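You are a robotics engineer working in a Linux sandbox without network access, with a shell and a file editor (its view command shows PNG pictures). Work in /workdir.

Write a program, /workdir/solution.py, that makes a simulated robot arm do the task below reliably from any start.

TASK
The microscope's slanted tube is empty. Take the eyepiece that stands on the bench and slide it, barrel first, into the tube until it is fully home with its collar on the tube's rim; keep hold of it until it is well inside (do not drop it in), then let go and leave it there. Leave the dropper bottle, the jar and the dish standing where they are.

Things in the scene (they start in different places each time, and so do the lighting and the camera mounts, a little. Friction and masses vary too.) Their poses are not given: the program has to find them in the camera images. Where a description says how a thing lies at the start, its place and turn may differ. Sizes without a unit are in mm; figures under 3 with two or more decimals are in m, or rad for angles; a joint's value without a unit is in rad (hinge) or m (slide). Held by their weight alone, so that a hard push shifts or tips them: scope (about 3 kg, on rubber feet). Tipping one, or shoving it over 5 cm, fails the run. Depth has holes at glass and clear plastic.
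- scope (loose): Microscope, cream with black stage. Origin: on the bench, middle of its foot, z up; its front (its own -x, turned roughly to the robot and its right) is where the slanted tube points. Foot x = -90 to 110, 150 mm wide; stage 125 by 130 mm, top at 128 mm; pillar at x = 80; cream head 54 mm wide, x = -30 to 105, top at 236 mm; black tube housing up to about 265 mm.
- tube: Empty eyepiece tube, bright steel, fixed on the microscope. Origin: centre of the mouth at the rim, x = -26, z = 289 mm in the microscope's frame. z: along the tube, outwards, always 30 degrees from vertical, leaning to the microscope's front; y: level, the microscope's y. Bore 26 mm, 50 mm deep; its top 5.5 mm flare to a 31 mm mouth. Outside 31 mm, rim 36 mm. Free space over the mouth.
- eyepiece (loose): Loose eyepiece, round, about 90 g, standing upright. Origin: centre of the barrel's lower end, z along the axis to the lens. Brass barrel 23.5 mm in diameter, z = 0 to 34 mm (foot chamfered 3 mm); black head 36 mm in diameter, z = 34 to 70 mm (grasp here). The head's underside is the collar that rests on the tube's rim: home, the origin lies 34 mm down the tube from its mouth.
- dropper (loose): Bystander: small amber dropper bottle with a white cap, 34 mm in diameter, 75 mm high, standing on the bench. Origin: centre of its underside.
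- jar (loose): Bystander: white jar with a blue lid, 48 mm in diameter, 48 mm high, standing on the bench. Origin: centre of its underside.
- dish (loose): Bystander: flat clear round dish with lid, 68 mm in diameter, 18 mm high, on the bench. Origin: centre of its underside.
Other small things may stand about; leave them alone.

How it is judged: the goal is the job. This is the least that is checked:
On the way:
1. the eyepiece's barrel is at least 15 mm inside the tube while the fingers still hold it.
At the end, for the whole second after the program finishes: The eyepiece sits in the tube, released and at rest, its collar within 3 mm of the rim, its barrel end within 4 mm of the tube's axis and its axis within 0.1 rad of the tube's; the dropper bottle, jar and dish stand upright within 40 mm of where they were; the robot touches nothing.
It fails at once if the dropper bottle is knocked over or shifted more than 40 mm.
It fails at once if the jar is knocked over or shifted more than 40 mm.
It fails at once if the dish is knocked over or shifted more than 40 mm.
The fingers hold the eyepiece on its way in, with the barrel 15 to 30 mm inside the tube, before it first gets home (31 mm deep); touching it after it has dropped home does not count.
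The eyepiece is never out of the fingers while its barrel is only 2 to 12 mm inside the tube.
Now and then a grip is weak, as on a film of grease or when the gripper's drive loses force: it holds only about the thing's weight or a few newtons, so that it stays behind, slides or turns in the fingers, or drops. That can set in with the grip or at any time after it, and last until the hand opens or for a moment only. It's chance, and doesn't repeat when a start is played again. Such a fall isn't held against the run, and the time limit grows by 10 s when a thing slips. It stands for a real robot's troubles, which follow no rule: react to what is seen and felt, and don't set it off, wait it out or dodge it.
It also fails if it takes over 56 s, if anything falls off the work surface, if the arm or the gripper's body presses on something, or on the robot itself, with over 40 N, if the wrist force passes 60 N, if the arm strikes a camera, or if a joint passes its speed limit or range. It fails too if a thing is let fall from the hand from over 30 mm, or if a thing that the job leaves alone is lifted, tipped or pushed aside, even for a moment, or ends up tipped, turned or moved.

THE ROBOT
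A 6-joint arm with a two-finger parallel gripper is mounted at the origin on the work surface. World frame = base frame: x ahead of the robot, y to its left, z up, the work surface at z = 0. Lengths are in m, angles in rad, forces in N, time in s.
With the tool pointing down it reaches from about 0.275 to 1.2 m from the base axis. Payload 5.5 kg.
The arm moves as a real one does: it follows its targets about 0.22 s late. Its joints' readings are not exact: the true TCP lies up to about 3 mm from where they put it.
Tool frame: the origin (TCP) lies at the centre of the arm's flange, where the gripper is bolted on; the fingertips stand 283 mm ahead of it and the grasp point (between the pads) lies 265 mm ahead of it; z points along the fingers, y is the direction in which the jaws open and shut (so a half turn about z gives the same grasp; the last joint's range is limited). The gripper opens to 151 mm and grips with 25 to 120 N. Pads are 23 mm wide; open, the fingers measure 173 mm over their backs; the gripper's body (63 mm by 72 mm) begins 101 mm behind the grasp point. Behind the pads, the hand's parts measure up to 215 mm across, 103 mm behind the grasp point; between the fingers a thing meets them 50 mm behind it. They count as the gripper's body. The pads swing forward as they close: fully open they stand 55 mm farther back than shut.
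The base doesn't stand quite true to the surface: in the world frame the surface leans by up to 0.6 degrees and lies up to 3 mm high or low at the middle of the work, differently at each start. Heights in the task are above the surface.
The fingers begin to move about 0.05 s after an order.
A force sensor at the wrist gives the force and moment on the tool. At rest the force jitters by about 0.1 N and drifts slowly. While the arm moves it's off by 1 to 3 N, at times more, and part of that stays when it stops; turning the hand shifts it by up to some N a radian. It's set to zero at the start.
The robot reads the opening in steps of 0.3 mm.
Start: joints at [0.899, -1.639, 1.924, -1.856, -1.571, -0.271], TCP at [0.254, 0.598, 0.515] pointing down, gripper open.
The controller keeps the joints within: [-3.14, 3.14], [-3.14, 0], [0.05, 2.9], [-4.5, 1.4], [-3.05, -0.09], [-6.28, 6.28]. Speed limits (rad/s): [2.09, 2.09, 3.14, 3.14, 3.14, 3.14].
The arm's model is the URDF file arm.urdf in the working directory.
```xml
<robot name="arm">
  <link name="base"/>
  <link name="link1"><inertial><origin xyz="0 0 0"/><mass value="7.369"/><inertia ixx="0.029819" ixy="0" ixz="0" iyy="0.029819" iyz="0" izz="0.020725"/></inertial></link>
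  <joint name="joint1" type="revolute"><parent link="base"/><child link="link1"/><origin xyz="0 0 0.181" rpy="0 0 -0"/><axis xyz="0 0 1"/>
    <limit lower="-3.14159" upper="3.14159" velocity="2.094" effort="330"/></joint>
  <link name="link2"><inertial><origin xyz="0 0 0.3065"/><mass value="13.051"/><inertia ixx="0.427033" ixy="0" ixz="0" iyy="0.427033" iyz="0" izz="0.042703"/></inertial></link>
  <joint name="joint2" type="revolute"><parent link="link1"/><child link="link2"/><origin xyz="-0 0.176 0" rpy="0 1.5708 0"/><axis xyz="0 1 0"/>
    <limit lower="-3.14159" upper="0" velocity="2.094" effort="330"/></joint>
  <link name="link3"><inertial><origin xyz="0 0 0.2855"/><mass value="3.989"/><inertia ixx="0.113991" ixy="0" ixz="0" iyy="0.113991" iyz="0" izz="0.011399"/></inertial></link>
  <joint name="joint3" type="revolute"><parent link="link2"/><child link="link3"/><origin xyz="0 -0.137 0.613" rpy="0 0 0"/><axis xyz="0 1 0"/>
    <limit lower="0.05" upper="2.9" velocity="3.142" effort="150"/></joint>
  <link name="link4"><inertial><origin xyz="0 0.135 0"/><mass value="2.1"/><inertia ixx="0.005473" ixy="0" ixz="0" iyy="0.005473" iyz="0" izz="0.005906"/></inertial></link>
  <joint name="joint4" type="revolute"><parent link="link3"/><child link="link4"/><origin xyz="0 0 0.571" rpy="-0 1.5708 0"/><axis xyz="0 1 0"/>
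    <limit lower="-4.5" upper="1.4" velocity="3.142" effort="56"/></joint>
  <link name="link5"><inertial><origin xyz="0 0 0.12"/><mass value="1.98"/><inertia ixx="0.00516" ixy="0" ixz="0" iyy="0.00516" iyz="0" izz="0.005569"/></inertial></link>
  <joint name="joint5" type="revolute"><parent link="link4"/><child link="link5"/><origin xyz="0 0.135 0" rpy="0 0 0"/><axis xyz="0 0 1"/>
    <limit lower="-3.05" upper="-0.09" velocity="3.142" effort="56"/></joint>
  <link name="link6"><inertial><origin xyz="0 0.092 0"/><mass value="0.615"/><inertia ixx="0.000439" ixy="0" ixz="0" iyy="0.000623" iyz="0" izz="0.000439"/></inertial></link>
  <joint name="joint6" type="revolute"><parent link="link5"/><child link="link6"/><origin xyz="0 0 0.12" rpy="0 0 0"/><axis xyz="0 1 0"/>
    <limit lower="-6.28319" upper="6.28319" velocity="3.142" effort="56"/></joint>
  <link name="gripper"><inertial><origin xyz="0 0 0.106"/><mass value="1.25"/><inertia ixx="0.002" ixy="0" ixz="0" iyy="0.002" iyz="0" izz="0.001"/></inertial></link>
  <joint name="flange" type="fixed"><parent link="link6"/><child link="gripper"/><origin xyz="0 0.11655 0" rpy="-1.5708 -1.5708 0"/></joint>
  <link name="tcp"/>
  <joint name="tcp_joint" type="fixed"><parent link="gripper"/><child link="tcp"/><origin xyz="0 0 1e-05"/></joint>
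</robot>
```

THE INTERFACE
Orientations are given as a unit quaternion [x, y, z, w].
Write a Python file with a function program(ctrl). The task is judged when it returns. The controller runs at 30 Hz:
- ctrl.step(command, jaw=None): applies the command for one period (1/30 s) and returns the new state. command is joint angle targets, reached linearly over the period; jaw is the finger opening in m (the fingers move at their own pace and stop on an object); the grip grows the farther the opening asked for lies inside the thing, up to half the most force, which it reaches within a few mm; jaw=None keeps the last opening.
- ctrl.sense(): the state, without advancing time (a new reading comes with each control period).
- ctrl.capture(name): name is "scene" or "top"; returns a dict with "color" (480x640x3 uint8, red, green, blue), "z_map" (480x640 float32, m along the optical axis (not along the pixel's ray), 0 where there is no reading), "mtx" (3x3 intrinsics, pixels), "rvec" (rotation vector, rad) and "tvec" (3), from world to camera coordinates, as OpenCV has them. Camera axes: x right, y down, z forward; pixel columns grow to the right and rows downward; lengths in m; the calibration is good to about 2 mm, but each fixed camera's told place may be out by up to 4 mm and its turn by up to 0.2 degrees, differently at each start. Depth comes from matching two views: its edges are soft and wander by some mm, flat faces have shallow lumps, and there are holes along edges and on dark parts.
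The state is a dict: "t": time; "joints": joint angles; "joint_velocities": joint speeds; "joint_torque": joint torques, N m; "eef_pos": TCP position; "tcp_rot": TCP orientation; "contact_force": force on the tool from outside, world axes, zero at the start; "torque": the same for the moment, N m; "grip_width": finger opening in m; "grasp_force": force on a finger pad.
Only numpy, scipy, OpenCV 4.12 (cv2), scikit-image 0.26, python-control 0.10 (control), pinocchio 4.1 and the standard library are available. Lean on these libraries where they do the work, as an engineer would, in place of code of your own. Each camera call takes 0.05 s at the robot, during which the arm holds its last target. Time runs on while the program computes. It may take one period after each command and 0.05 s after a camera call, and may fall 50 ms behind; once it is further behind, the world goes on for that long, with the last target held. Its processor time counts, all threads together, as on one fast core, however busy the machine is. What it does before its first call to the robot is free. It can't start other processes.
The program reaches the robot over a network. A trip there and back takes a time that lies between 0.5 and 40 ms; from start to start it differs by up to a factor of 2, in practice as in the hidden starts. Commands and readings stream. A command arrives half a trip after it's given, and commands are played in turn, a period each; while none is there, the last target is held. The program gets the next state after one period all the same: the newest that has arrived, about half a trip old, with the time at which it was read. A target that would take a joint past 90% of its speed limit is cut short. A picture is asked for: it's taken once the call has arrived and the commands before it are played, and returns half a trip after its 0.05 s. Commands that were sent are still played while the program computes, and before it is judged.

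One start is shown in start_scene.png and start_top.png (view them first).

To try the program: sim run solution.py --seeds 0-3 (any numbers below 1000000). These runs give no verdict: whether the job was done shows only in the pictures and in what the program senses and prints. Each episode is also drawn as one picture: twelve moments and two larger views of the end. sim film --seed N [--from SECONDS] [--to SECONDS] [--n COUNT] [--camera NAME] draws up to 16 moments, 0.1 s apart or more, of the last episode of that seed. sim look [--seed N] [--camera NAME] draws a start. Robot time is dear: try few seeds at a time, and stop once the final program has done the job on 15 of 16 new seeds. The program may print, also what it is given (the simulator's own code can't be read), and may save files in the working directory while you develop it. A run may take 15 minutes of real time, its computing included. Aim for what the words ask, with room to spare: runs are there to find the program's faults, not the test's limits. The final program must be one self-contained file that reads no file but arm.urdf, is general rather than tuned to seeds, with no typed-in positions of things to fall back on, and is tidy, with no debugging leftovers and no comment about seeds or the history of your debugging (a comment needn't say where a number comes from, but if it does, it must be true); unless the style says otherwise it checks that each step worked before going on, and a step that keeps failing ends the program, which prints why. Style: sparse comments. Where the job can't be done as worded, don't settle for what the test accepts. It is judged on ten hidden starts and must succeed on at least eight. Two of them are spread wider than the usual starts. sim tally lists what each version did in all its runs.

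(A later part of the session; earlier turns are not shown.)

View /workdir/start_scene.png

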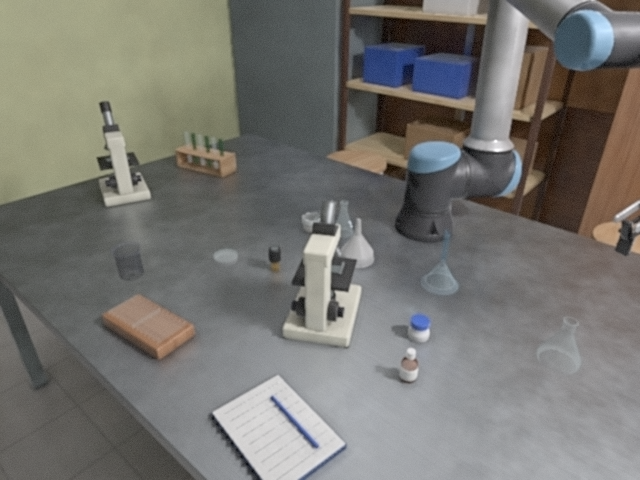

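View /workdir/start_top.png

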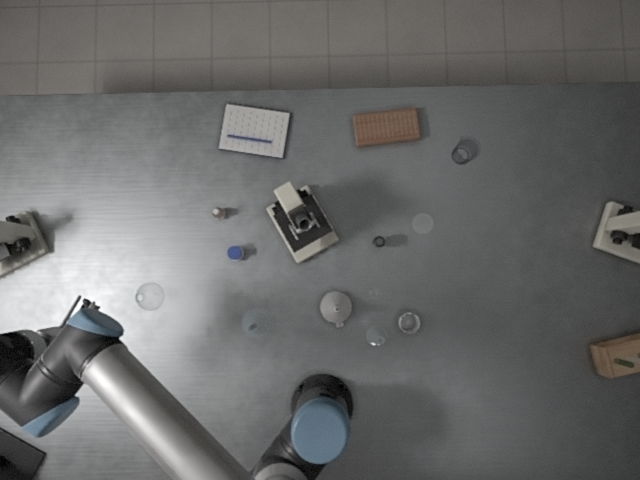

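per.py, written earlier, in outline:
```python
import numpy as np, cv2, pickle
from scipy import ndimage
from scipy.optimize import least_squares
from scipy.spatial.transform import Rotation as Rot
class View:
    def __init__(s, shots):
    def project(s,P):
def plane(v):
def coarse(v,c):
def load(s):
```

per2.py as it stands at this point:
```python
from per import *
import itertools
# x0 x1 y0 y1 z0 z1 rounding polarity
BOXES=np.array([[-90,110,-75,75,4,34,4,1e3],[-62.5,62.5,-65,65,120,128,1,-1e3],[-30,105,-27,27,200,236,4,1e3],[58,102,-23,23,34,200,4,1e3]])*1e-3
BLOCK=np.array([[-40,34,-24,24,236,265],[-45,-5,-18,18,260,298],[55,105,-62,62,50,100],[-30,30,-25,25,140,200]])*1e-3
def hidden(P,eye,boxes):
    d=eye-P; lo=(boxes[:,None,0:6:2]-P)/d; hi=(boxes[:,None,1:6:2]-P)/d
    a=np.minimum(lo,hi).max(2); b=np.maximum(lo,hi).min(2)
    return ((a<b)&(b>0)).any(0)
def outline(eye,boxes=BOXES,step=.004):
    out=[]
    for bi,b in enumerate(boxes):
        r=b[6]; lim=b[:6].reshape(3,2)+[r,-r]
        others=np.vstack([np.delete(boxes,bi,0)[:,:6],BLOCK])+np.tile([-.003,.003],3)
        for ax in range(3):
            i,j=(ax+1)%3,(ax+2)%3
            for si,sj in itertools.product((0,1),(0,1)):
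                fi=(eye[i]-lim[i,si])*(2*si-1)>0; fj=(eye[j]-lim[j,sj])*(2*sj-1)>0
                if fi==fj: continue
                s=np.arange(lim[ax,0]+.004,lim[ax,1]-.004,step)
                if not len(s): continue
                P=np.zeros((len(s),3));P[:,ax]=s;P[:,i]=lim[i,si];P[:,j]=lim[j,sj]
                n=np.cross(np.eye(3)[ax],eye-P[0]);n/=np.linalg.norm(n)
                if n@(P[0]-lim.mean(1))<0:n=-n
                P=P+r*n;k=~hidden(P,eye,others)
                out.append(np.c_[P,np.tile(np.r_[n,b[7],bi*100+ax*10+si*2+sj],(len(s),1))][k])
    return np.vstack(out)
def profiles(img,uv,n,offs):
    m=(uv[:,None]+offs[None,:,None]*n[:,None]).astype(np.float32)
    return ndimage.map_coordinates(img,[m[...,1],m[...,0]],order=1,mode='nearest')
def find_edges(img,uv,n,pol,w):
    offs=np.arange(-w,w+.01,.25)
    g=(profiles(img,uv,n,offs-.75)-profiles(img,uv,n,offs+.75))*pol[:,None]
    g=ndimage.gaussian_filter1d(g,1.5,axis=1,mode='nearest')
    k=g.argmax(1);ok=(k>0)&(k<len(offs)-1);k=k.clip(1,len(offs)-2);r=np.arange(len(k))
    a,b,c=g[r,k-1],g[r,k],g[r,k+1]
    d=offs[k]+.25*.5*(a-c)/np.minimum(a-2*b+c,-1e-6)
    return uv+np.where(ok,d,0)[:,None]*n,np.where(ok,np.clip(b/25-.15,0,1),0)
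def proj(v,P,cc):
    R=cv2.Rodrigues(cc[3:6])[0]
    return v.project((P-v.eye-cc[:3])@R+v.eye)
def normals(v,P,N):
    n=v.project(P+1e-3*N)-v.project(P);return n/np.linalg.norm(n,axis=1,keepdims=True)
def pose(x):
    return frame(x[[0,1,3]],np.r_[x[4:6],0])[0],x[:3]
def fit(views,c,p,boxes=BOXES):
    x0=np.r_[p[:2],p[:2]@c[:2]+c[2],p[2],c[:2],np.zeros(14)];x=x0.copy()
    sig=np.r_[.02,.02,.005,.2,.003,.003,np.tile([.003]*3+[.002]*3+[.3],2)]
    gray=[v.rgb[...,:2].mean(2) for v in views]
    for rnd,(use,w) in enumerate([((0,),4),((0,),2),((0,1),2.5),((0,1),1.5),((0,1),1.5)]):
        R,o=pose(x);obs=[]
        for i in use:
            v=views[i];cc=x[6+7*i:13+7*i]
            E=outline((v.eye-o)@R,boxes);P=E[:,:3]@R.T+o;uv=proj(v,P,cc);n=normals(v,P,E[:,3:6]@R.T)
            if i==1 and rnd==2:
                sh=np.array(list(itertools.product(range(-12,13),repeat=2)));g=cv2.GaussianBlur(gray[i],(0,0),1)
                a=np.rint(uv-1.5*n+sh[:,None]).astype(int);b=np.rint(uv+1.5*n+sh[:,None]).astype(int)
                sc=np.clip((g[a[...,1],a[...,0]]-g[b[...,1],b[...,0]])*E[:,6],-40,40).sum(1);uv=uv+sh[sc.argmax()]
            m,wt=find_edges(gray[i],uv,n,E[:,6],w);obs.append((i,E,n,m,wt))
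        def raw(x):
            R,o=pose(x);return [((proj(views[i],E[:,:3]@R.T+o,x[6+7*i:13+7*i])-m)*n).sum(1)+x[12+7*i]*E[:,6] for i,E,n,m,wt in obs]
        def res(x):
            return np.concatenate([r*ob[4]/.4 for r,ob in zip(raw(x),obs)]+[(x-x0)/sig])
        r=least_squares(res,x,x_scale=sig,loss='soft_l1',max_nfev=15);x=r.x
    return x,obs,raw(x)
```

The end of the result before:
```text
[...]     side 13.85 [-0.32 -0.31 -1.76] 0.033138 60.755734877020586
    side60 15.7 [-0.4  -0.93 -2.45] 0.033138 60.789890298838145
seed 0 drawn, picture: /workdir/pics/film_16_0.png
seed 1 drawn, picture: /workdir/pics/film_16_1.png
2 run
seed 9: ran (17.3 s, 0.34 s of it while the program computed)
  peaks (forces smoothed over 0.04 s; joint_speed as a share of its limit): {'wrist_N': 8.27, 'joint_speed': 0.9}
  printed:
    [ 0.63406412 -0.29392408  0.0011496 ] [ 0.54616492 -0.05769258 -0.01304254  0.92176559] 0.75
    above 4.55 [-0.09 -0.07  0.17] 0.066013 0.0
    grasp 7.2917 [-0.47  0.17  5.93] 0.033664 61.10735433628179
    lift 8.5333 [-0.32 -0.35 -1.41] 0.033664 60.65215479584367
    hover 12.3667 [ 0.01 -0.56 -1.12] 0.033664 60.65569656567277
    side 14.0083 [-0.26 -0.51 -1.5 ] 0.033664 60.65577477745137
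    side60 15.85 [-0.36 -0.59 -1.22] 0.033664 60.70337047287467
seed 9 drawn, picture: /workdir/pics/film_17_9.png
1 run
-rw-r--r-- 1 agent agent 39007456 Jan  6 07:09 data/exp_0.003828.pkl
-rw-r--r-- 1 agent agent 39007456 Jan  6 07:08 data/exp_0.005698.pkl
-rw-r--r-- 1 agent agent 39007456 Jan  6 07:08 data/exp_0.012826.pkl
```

```bash
cd /workdir; mv data/exp_0.003828.pkl data/e9.pkl; mv data/exp_0.005698.pkl data/e1.pkl; mv data/exp_0.012826.pkl data/e0.pkl; cat > v7.py <<'E'
from per2 import *
import matplotlib; matplotlib.use('Agg'); import matplotlib.pyplot as plt
fig,ax=plt.subplots(6,6,figsize=(24,24))
for r,s in enumerate((0,1,9)):
    d=pickle.load(open(f'data/e{s}.pkl','rb'))
    for j,n in enumerate(('above','grasp','lift','hover','side','side60')):
        st=d[n]['s'];R=Rot.from_quat(st['tcp_rot']).as_matrix();p=st['eef_pos']+R[:,2]*.265
        for i,k in enumerate(('top','scene')):
            v=View(d[n][k]);u=v.project(p);a=ax[2*r+i,j];a.imshow(np.clip(v.rgb/200,0,1));a.set_xlim(u[0]-40,u[0]+40);a.set_ylim(u[1]+40,u[1]-40)
            a.plot(*v.project(np.array([p,p+R[:,2]*.05])).T,'r+');a.axis('off')
plt.tight_layout();plt.savefig('o.png',dpi=80)
E
python v7.py
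```

View /workdir/o.png

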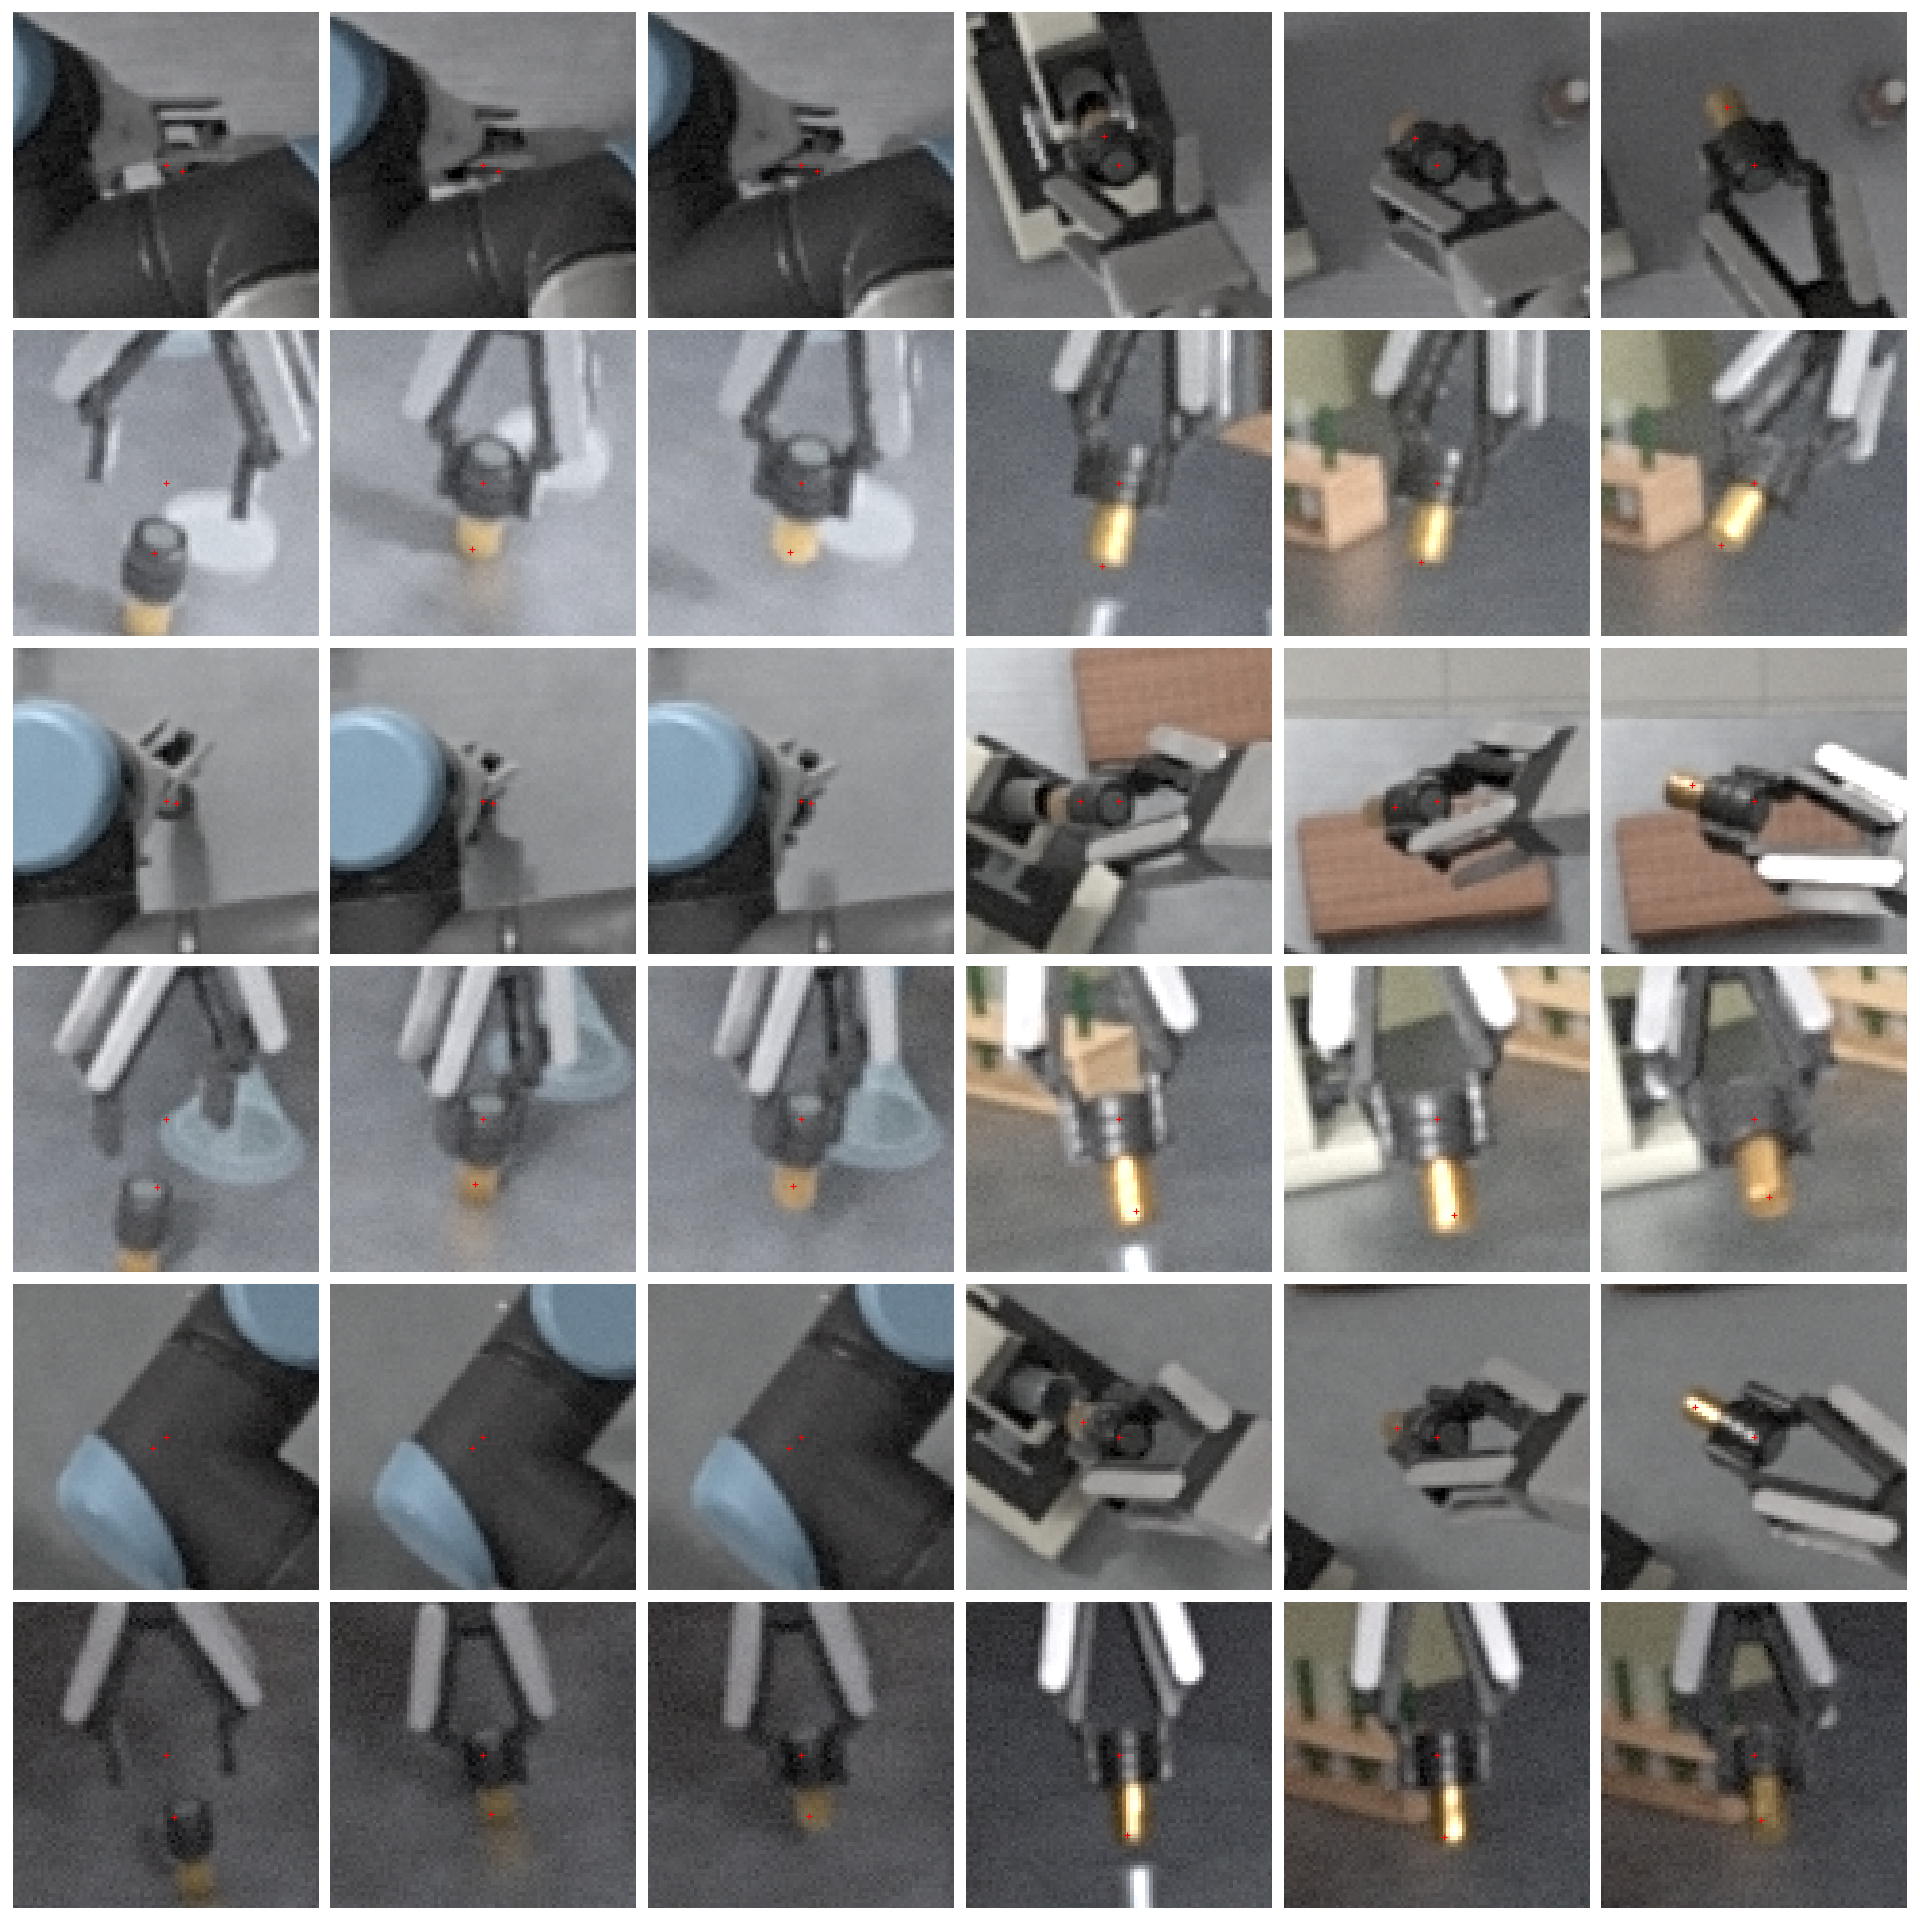

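```bash
cd /workdir; cat > v8.py <<'E'
from per2 import *
import matplotlib; matplotlib.use('Agg'); import matplotlib.pyplot as plt
fig,ax=plt.subplots(6,9,figsize=(24,16))
for r,s in enumerate((0,1,9)):
    d=pickle.load(open(f'data/e{s}.pkl','rb'))
    for j,(n,k) in enumerate((('hover','scene'),('side60','scene'),('side60','top'))):
        st=d[n]['s'];R=Rot.from_quat(st['tcp_rot']).as_matrix();p=st['eef_pos']+R[:,2]*.3
        v=View(d[n][k]);b=View(d['init'][k]);u=v.project(p).astype(int);sl=np.s_[u[1]-20:u[1]+20,u[0]-20:u[0]+20];I=v.rgb[sl];B=b.rgb[sl]
        ims=[np.clip(I/220,0,1),np.log((I[...,0]+8)/(I[...,2]+8)),I[...,0]-I[...,2],I[...,2],np.log((I[...,1]+8)/(I[...,2]+8)),np.linalg.norm(I-B,axis=2).clip(0,80)]
        for i,im in enumerate(ims): ax[i,3*r+j].imshow(im);ax[i,3*r+j].axis('off')
plt.tight_layout();plt.savefig('o.png',dpi=80)
fig,ax=plt.subplots(4,3,figsize=(24,16))
for r,s in enumerate((0,1,9)):
    L=pickle.load(open(f'data/e{s}.pkl','rb'))['log'];t=np.array([l[0]['t'] for l in L])
    ax[0,r].plot(t,[l[0]['contact_force'] for l in L]);ax[0,r].set_ylim(-5,10);ax[1,r].plot(t,[l[0]['torque'] for l in L])
    P=np.array([l[0]['eef_pos']+Rot.from_quat(l[0]['tcp_rot']).as_matrix()[:,2]*.265 for l in L]);C=np.array([l[1] for l in L])
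    ax[2,r].plot(t,(P-C)*1e3);ax[2,r].set_ylim(-3,3);ax[3,r].plot(t,[[l[0]['grip_width']*1e3,l[0]['grasp_force']] for l in L]);ax[3,r].set_ylim(0,80)
for a in ax.ravel():a.grid()
plt.tight_layout();plt.savefig('o2.png',dpi=70)
E
python v8.py
```

View /workdir/o.png

View /workdir/o2.png

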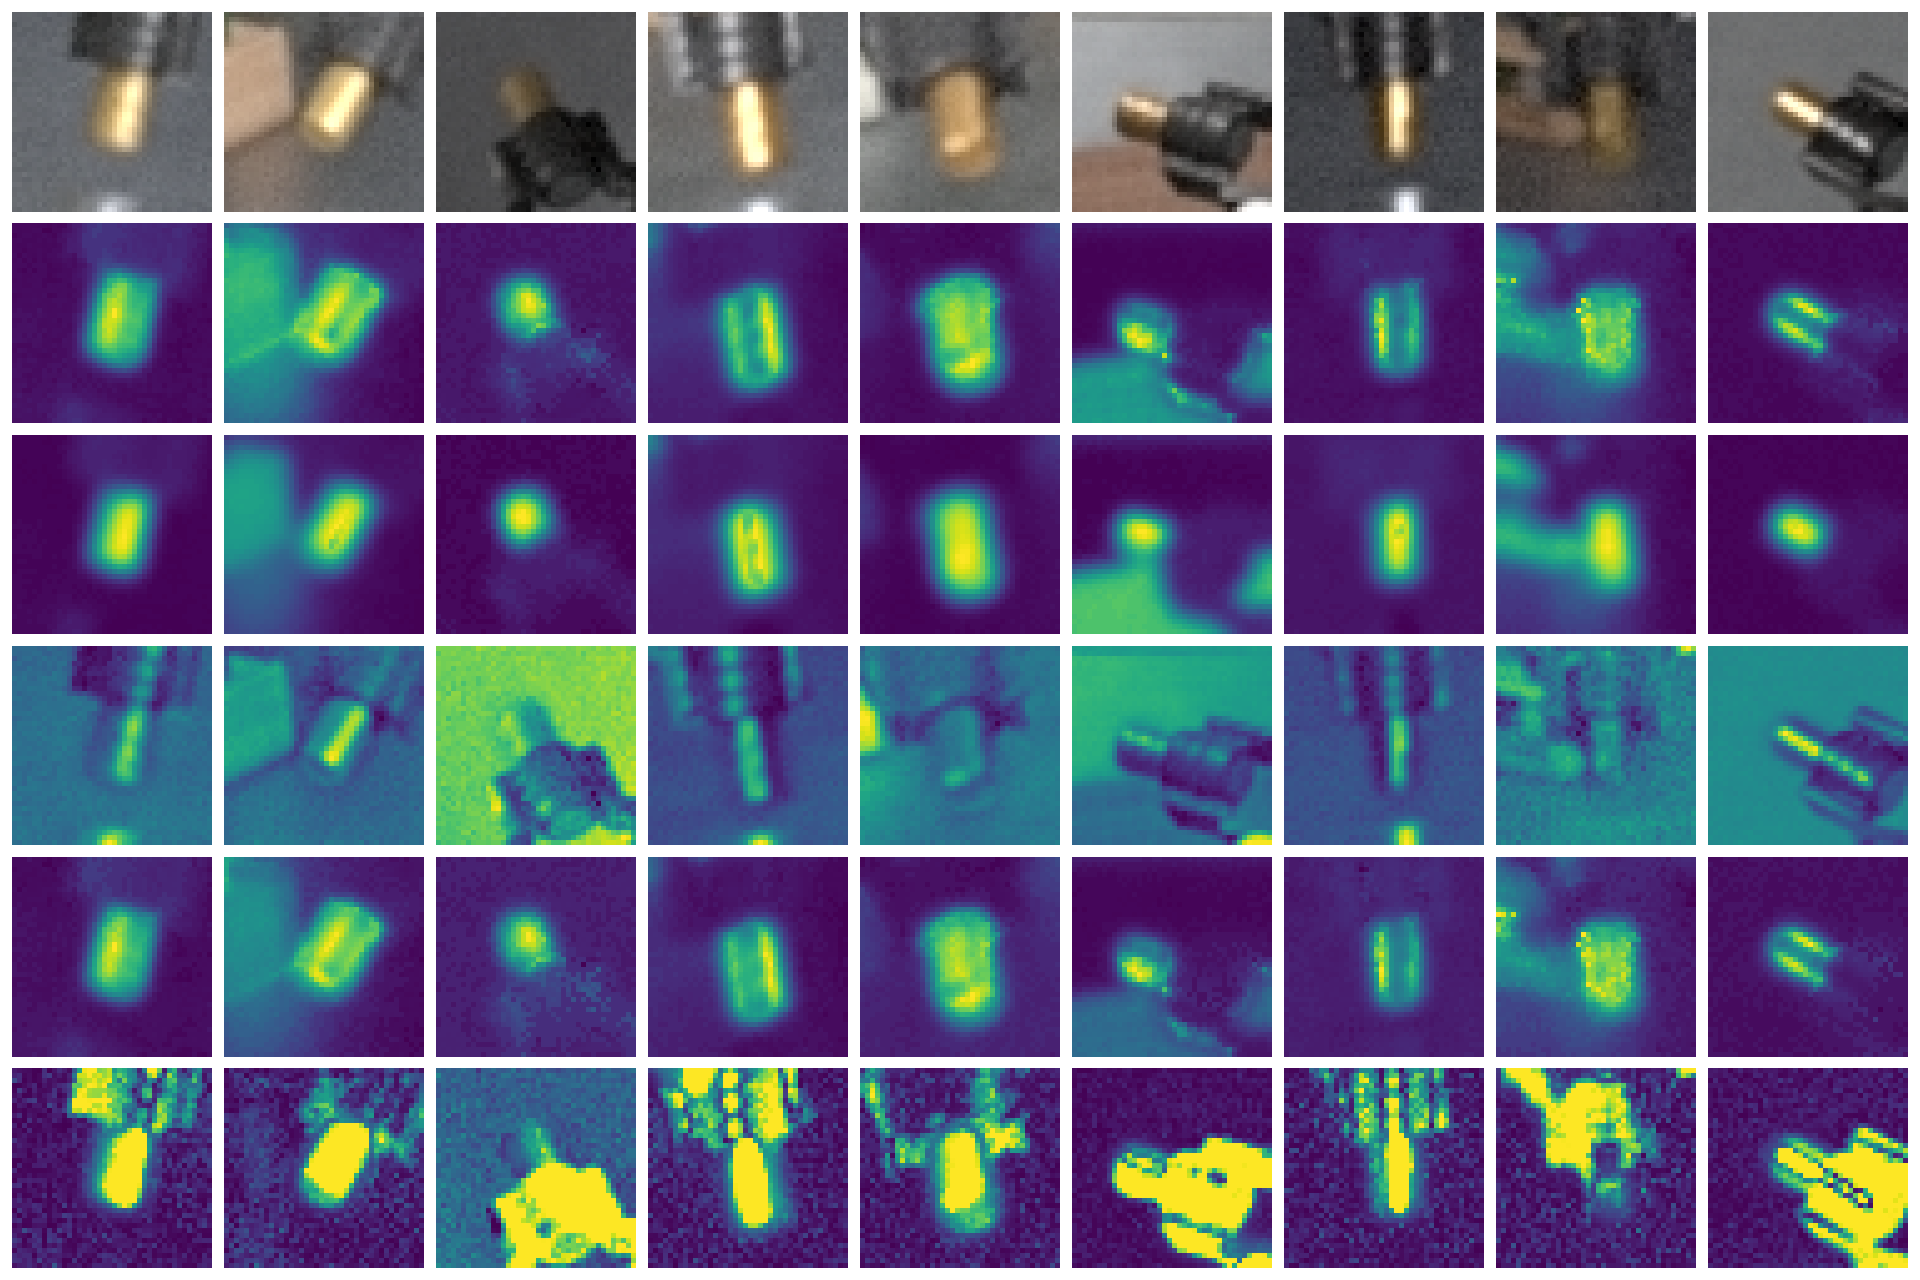

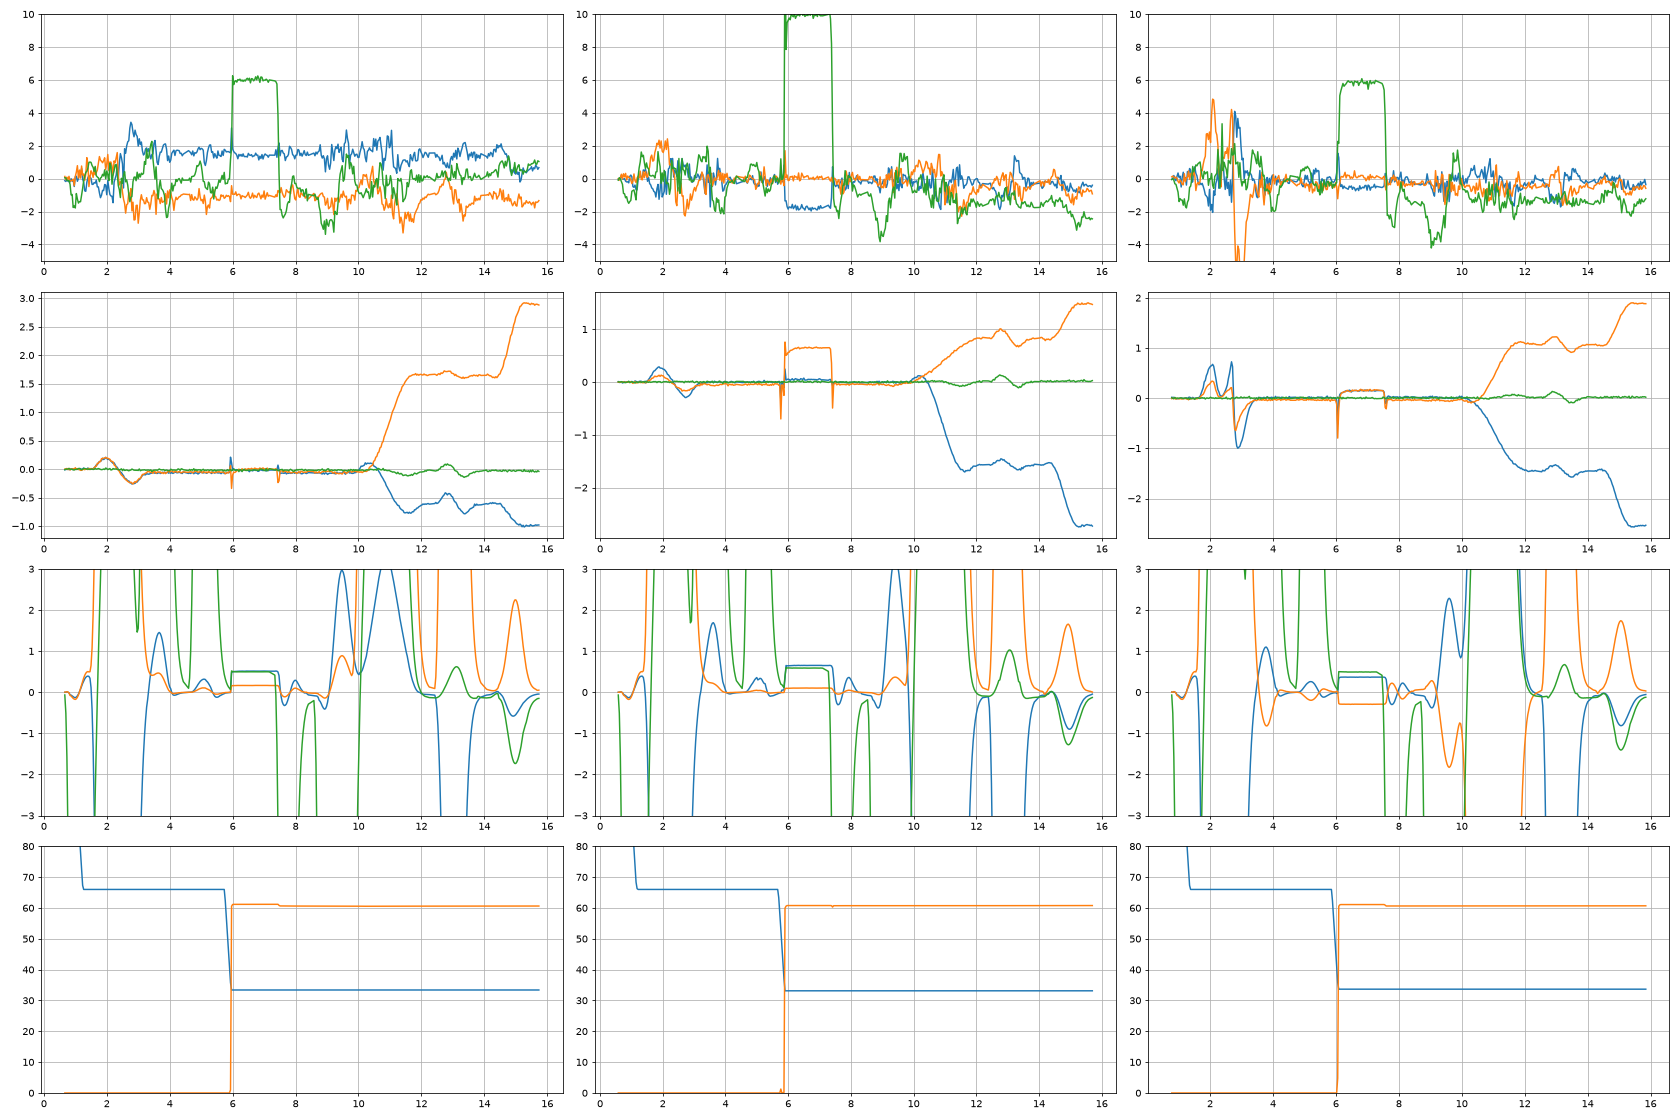

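```bash
cd /workdir; sed -i 's|return np.concatenate(\[r\*ob\[4\]/.4 for|return np.concatenate([r*(1+(r/.4)**2)**-.3*ob[4]/.7 for|; s|,loss=.soft_l1.,max_nfev=15|,max_nfev=15|; s|p\[:2\]@c\[:2\]+c\[2\],p\[2\],c|(p[:2]-[.55,0])@c[:2],p[2],c|; s|.02,.02,.005,.2|.02,.02,.002,.2|' per2.py
cat > v9.py <<'E'
from per2 import *
np.set_printoptions(linewidth=200,suppress=True,precision=2)
D=[]
for s in range(12):
    vs=load(s);c=plane(vs[0]);D.append((vs,c,coarse(vs[0],c)))
B=BOXES.copy()
for it in range(4):
    A=[];y=[];rms=[]
    for vs,c,p in D:
        x,obs,raw=fit(vs,c,p,B);R,o=pose(x)
        if it==3: print(x[2]*1e3,x[6:12]*1e3,x[13:19]*1e3,x[[12,19]])
        for (i,E,n,m,wt),r in zip(obs,raw):
            v=vs[i];sc=470/np.linalg.norm(v.eye-o-[0,0,.1])
            for e in np.unique(E[:,7]).astype(int):
                k=(E[:,7]==e)&(wt>.3)
                if k.sum()<4: continue
                b,ax,ss=e//100,e//10%10,e%10;N=E[k,3:6][0];row=np.zeros((4,7))
                for a,sd in (((ax+1)%3,ss//2),((ax+2)%3,ss%2)):
                    row[b,2*a+sd]=N[a];row[b,6]-=abs(N[a])
                row[b,6]+=1
                A.append(row.ravel());y.append(-np.median(r[k])/sc*1e3)
    A=np.array(A);y=np.array(y);free=np.zeros((4,7),bool);free[0,4:]=1;free[1,[0,1,4]]=1;free[2,[4,6]]=1;free[3,[0,1,2,3,6]]=1;f=free.ravel()
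    d=np.linalg.solve(A[:,f].T@A[:,f]+.3*np.eye(f.sum()),A[:,f].T@y);dd=np.zeros(28);dd[f]=d;B[:,:7]+=dd.reshape(4,7)*1e-3
    print('rms mm',y.std());print(B[:,:7]*1e3)
E
python v9.py; python - <<'E'
import sys;sys.path.insert(0,'/workdir')
from per import *
import matplotlib; matplotlib.use('Agg'); import matplotlib.pyplot as plt
d=pickle.load(open('/workdir/data/e0.pkl','rb'));fig,ax=plt.subplots(1,2,figsize=(20,10))
for n,col in(('side60','r'),('init','b')):
  for k in('top','scene'):
    v=View(d[n][k]);P=v.P[v.valid];r=np.hypot(P[:,0],P[:,1]);m=(r<.45)&(P[:,2]>.02)&(P[:,2]<.3)
    ax[0].plot(r[m],P[m,2],col+',');ax[1].plot(P[m,0],P[m,1],col+',')
print(d['side60']['s']['joints'],d['hover']['s']['joints']);ax[1].axis('equal');ax[0].grid();ax[1].grid();plt.tight_layout();plt.savefig('/workdir/o.png',dpi=70)
E
```

View /workdir/o.png

```text
rms mm 0.921720999816538
[[-90.   110.   -75.    75.     2.57  35.53   6.89]
 [-62.8   63.27 -65.    65.   119.22 128.     1.  ]
 [-30.   105.   -27.    27.   199.85 236.     6.61]
 [ 57.58 101.96 -23.85  23.69  34.   200.     3.78]]
rms mm 0.706268818297477
[[-90.   110.   -75.    75.     1.85  36.44   8.49]
 [-63.01  64.26 -65.    65.   119.59 128.     1.  ]
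 [-30.   105.   -27.    27.   199.34 236.     7.32]
 [ 57.56 101.9  -23.67  23.56  34.   200.     3.85]]
rms mm 0.7262280218750584
[[-90.   110.   -75.    75.     1.21  37.05   9.98]
 [-63.19  65.38 -65.    65.   120.16 128.     1.  ]
 [-30.   105.   -27.    27.   198.9  236.     8.06]
 [ 57.51 101.77 -23.59  23.47  34.   200.     3.96]]
1.2196086564672453 [-0.87  0.15  1.92  0.36  1.71 -0.34] [ 0.93 -0.19 -5.15  0.43 -2.41  0.68] [0.15 0.38]
-3.040310362342953 [ 1.35 -3.13  1.56 -1.62 -0.37 -0.96] [-1.53  3.25  1.68  0.44  0.43 -0.7 ] [0.09 0.45]
-0.6163269681217032 [-1.98  0.73  1.35  0.96  1.62  0.12] [ 1.92 -0.86  1.56 -1.63 -0.32  0.75] [0.25 0.36]
-3.010476663141481 [-0.09  0.81  3.93  0.06  0.78  0.79] [ 0.06 -0.84  0.99 -0.56  0.08 -0.45] [0.16 0.47]
0.5520356633033373 [ 0.15 -0.62  4.18  0.14  0.8   0.25] [-0.15  0.59 -5.9   0.92 -1.98 -0.52] [0.15 0.36]
-0.8291658011126031 [ 1.49 -0.46  4.62  0.73 -0.38  0.85] [-1.63  0.38 -3.66  0.37 -1.   -1.46] [0.16 0.42]
-1.1361451626655286 [ 1.   -0.5   3.02 -0.52  0.04  0.2 ] [-1.01  0.49 -0.99 -0.39 -0.64 -0.67] [0.11 0.48]
1.1093347063821015 [-1.55  0.32  1.97  0.96  1.84 -0.02] [ 1.55 -0.42 -2.11 -1.   -2.22  0.61] [0.17 0.38]
-1.2367042133961716 [ 0.58  0.91  1.08 -0.5  -0.01 -0.19] [-0.6  -0.94  1.15  0.21  1.02  0.38] [0.12 0.33]
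-2.238865282695686 [-2.53 -0.95  2.62  0.35  2.74  0.2 ] [ 2.62  0.98  2.81 -1.6  -0.96  0.18] [0.12 0.23]
-0.8464931374381666 [ 0.88  1.81  1.9   0.99  0.43 -0.14] [-0.88 -1.88 -1.98 -0.38 -0.05  0.59] [0.23 0.34]
-1.73751431089875 [ 1.49 -0.73  3.93  0.29  0.13 -0.26] [-1.54  0.74 -0.18 -0.7   0.63 -0.48] [0.19 0.33]
rms mm 0.6783846660399303
[[-90.   110.   -75.    75.     0.66  37.59  11.35]
 [-63.36  67.08 -65.    65.   121.07 128.     1.  ]
 [-30.   105.   -27.    27.   198.67 236.     8.61]
 [ 57.48 101.69 -23.53  23.36  34.   200.     4.06]]
[-1.35531942 -2.18040558  2.39304617 -1.60957856 -0.52745207 -1.76265444] [-0.85152272 -2.24452168  2.24937534 -1.7966469  -1.0865658  -1.10623984]
```

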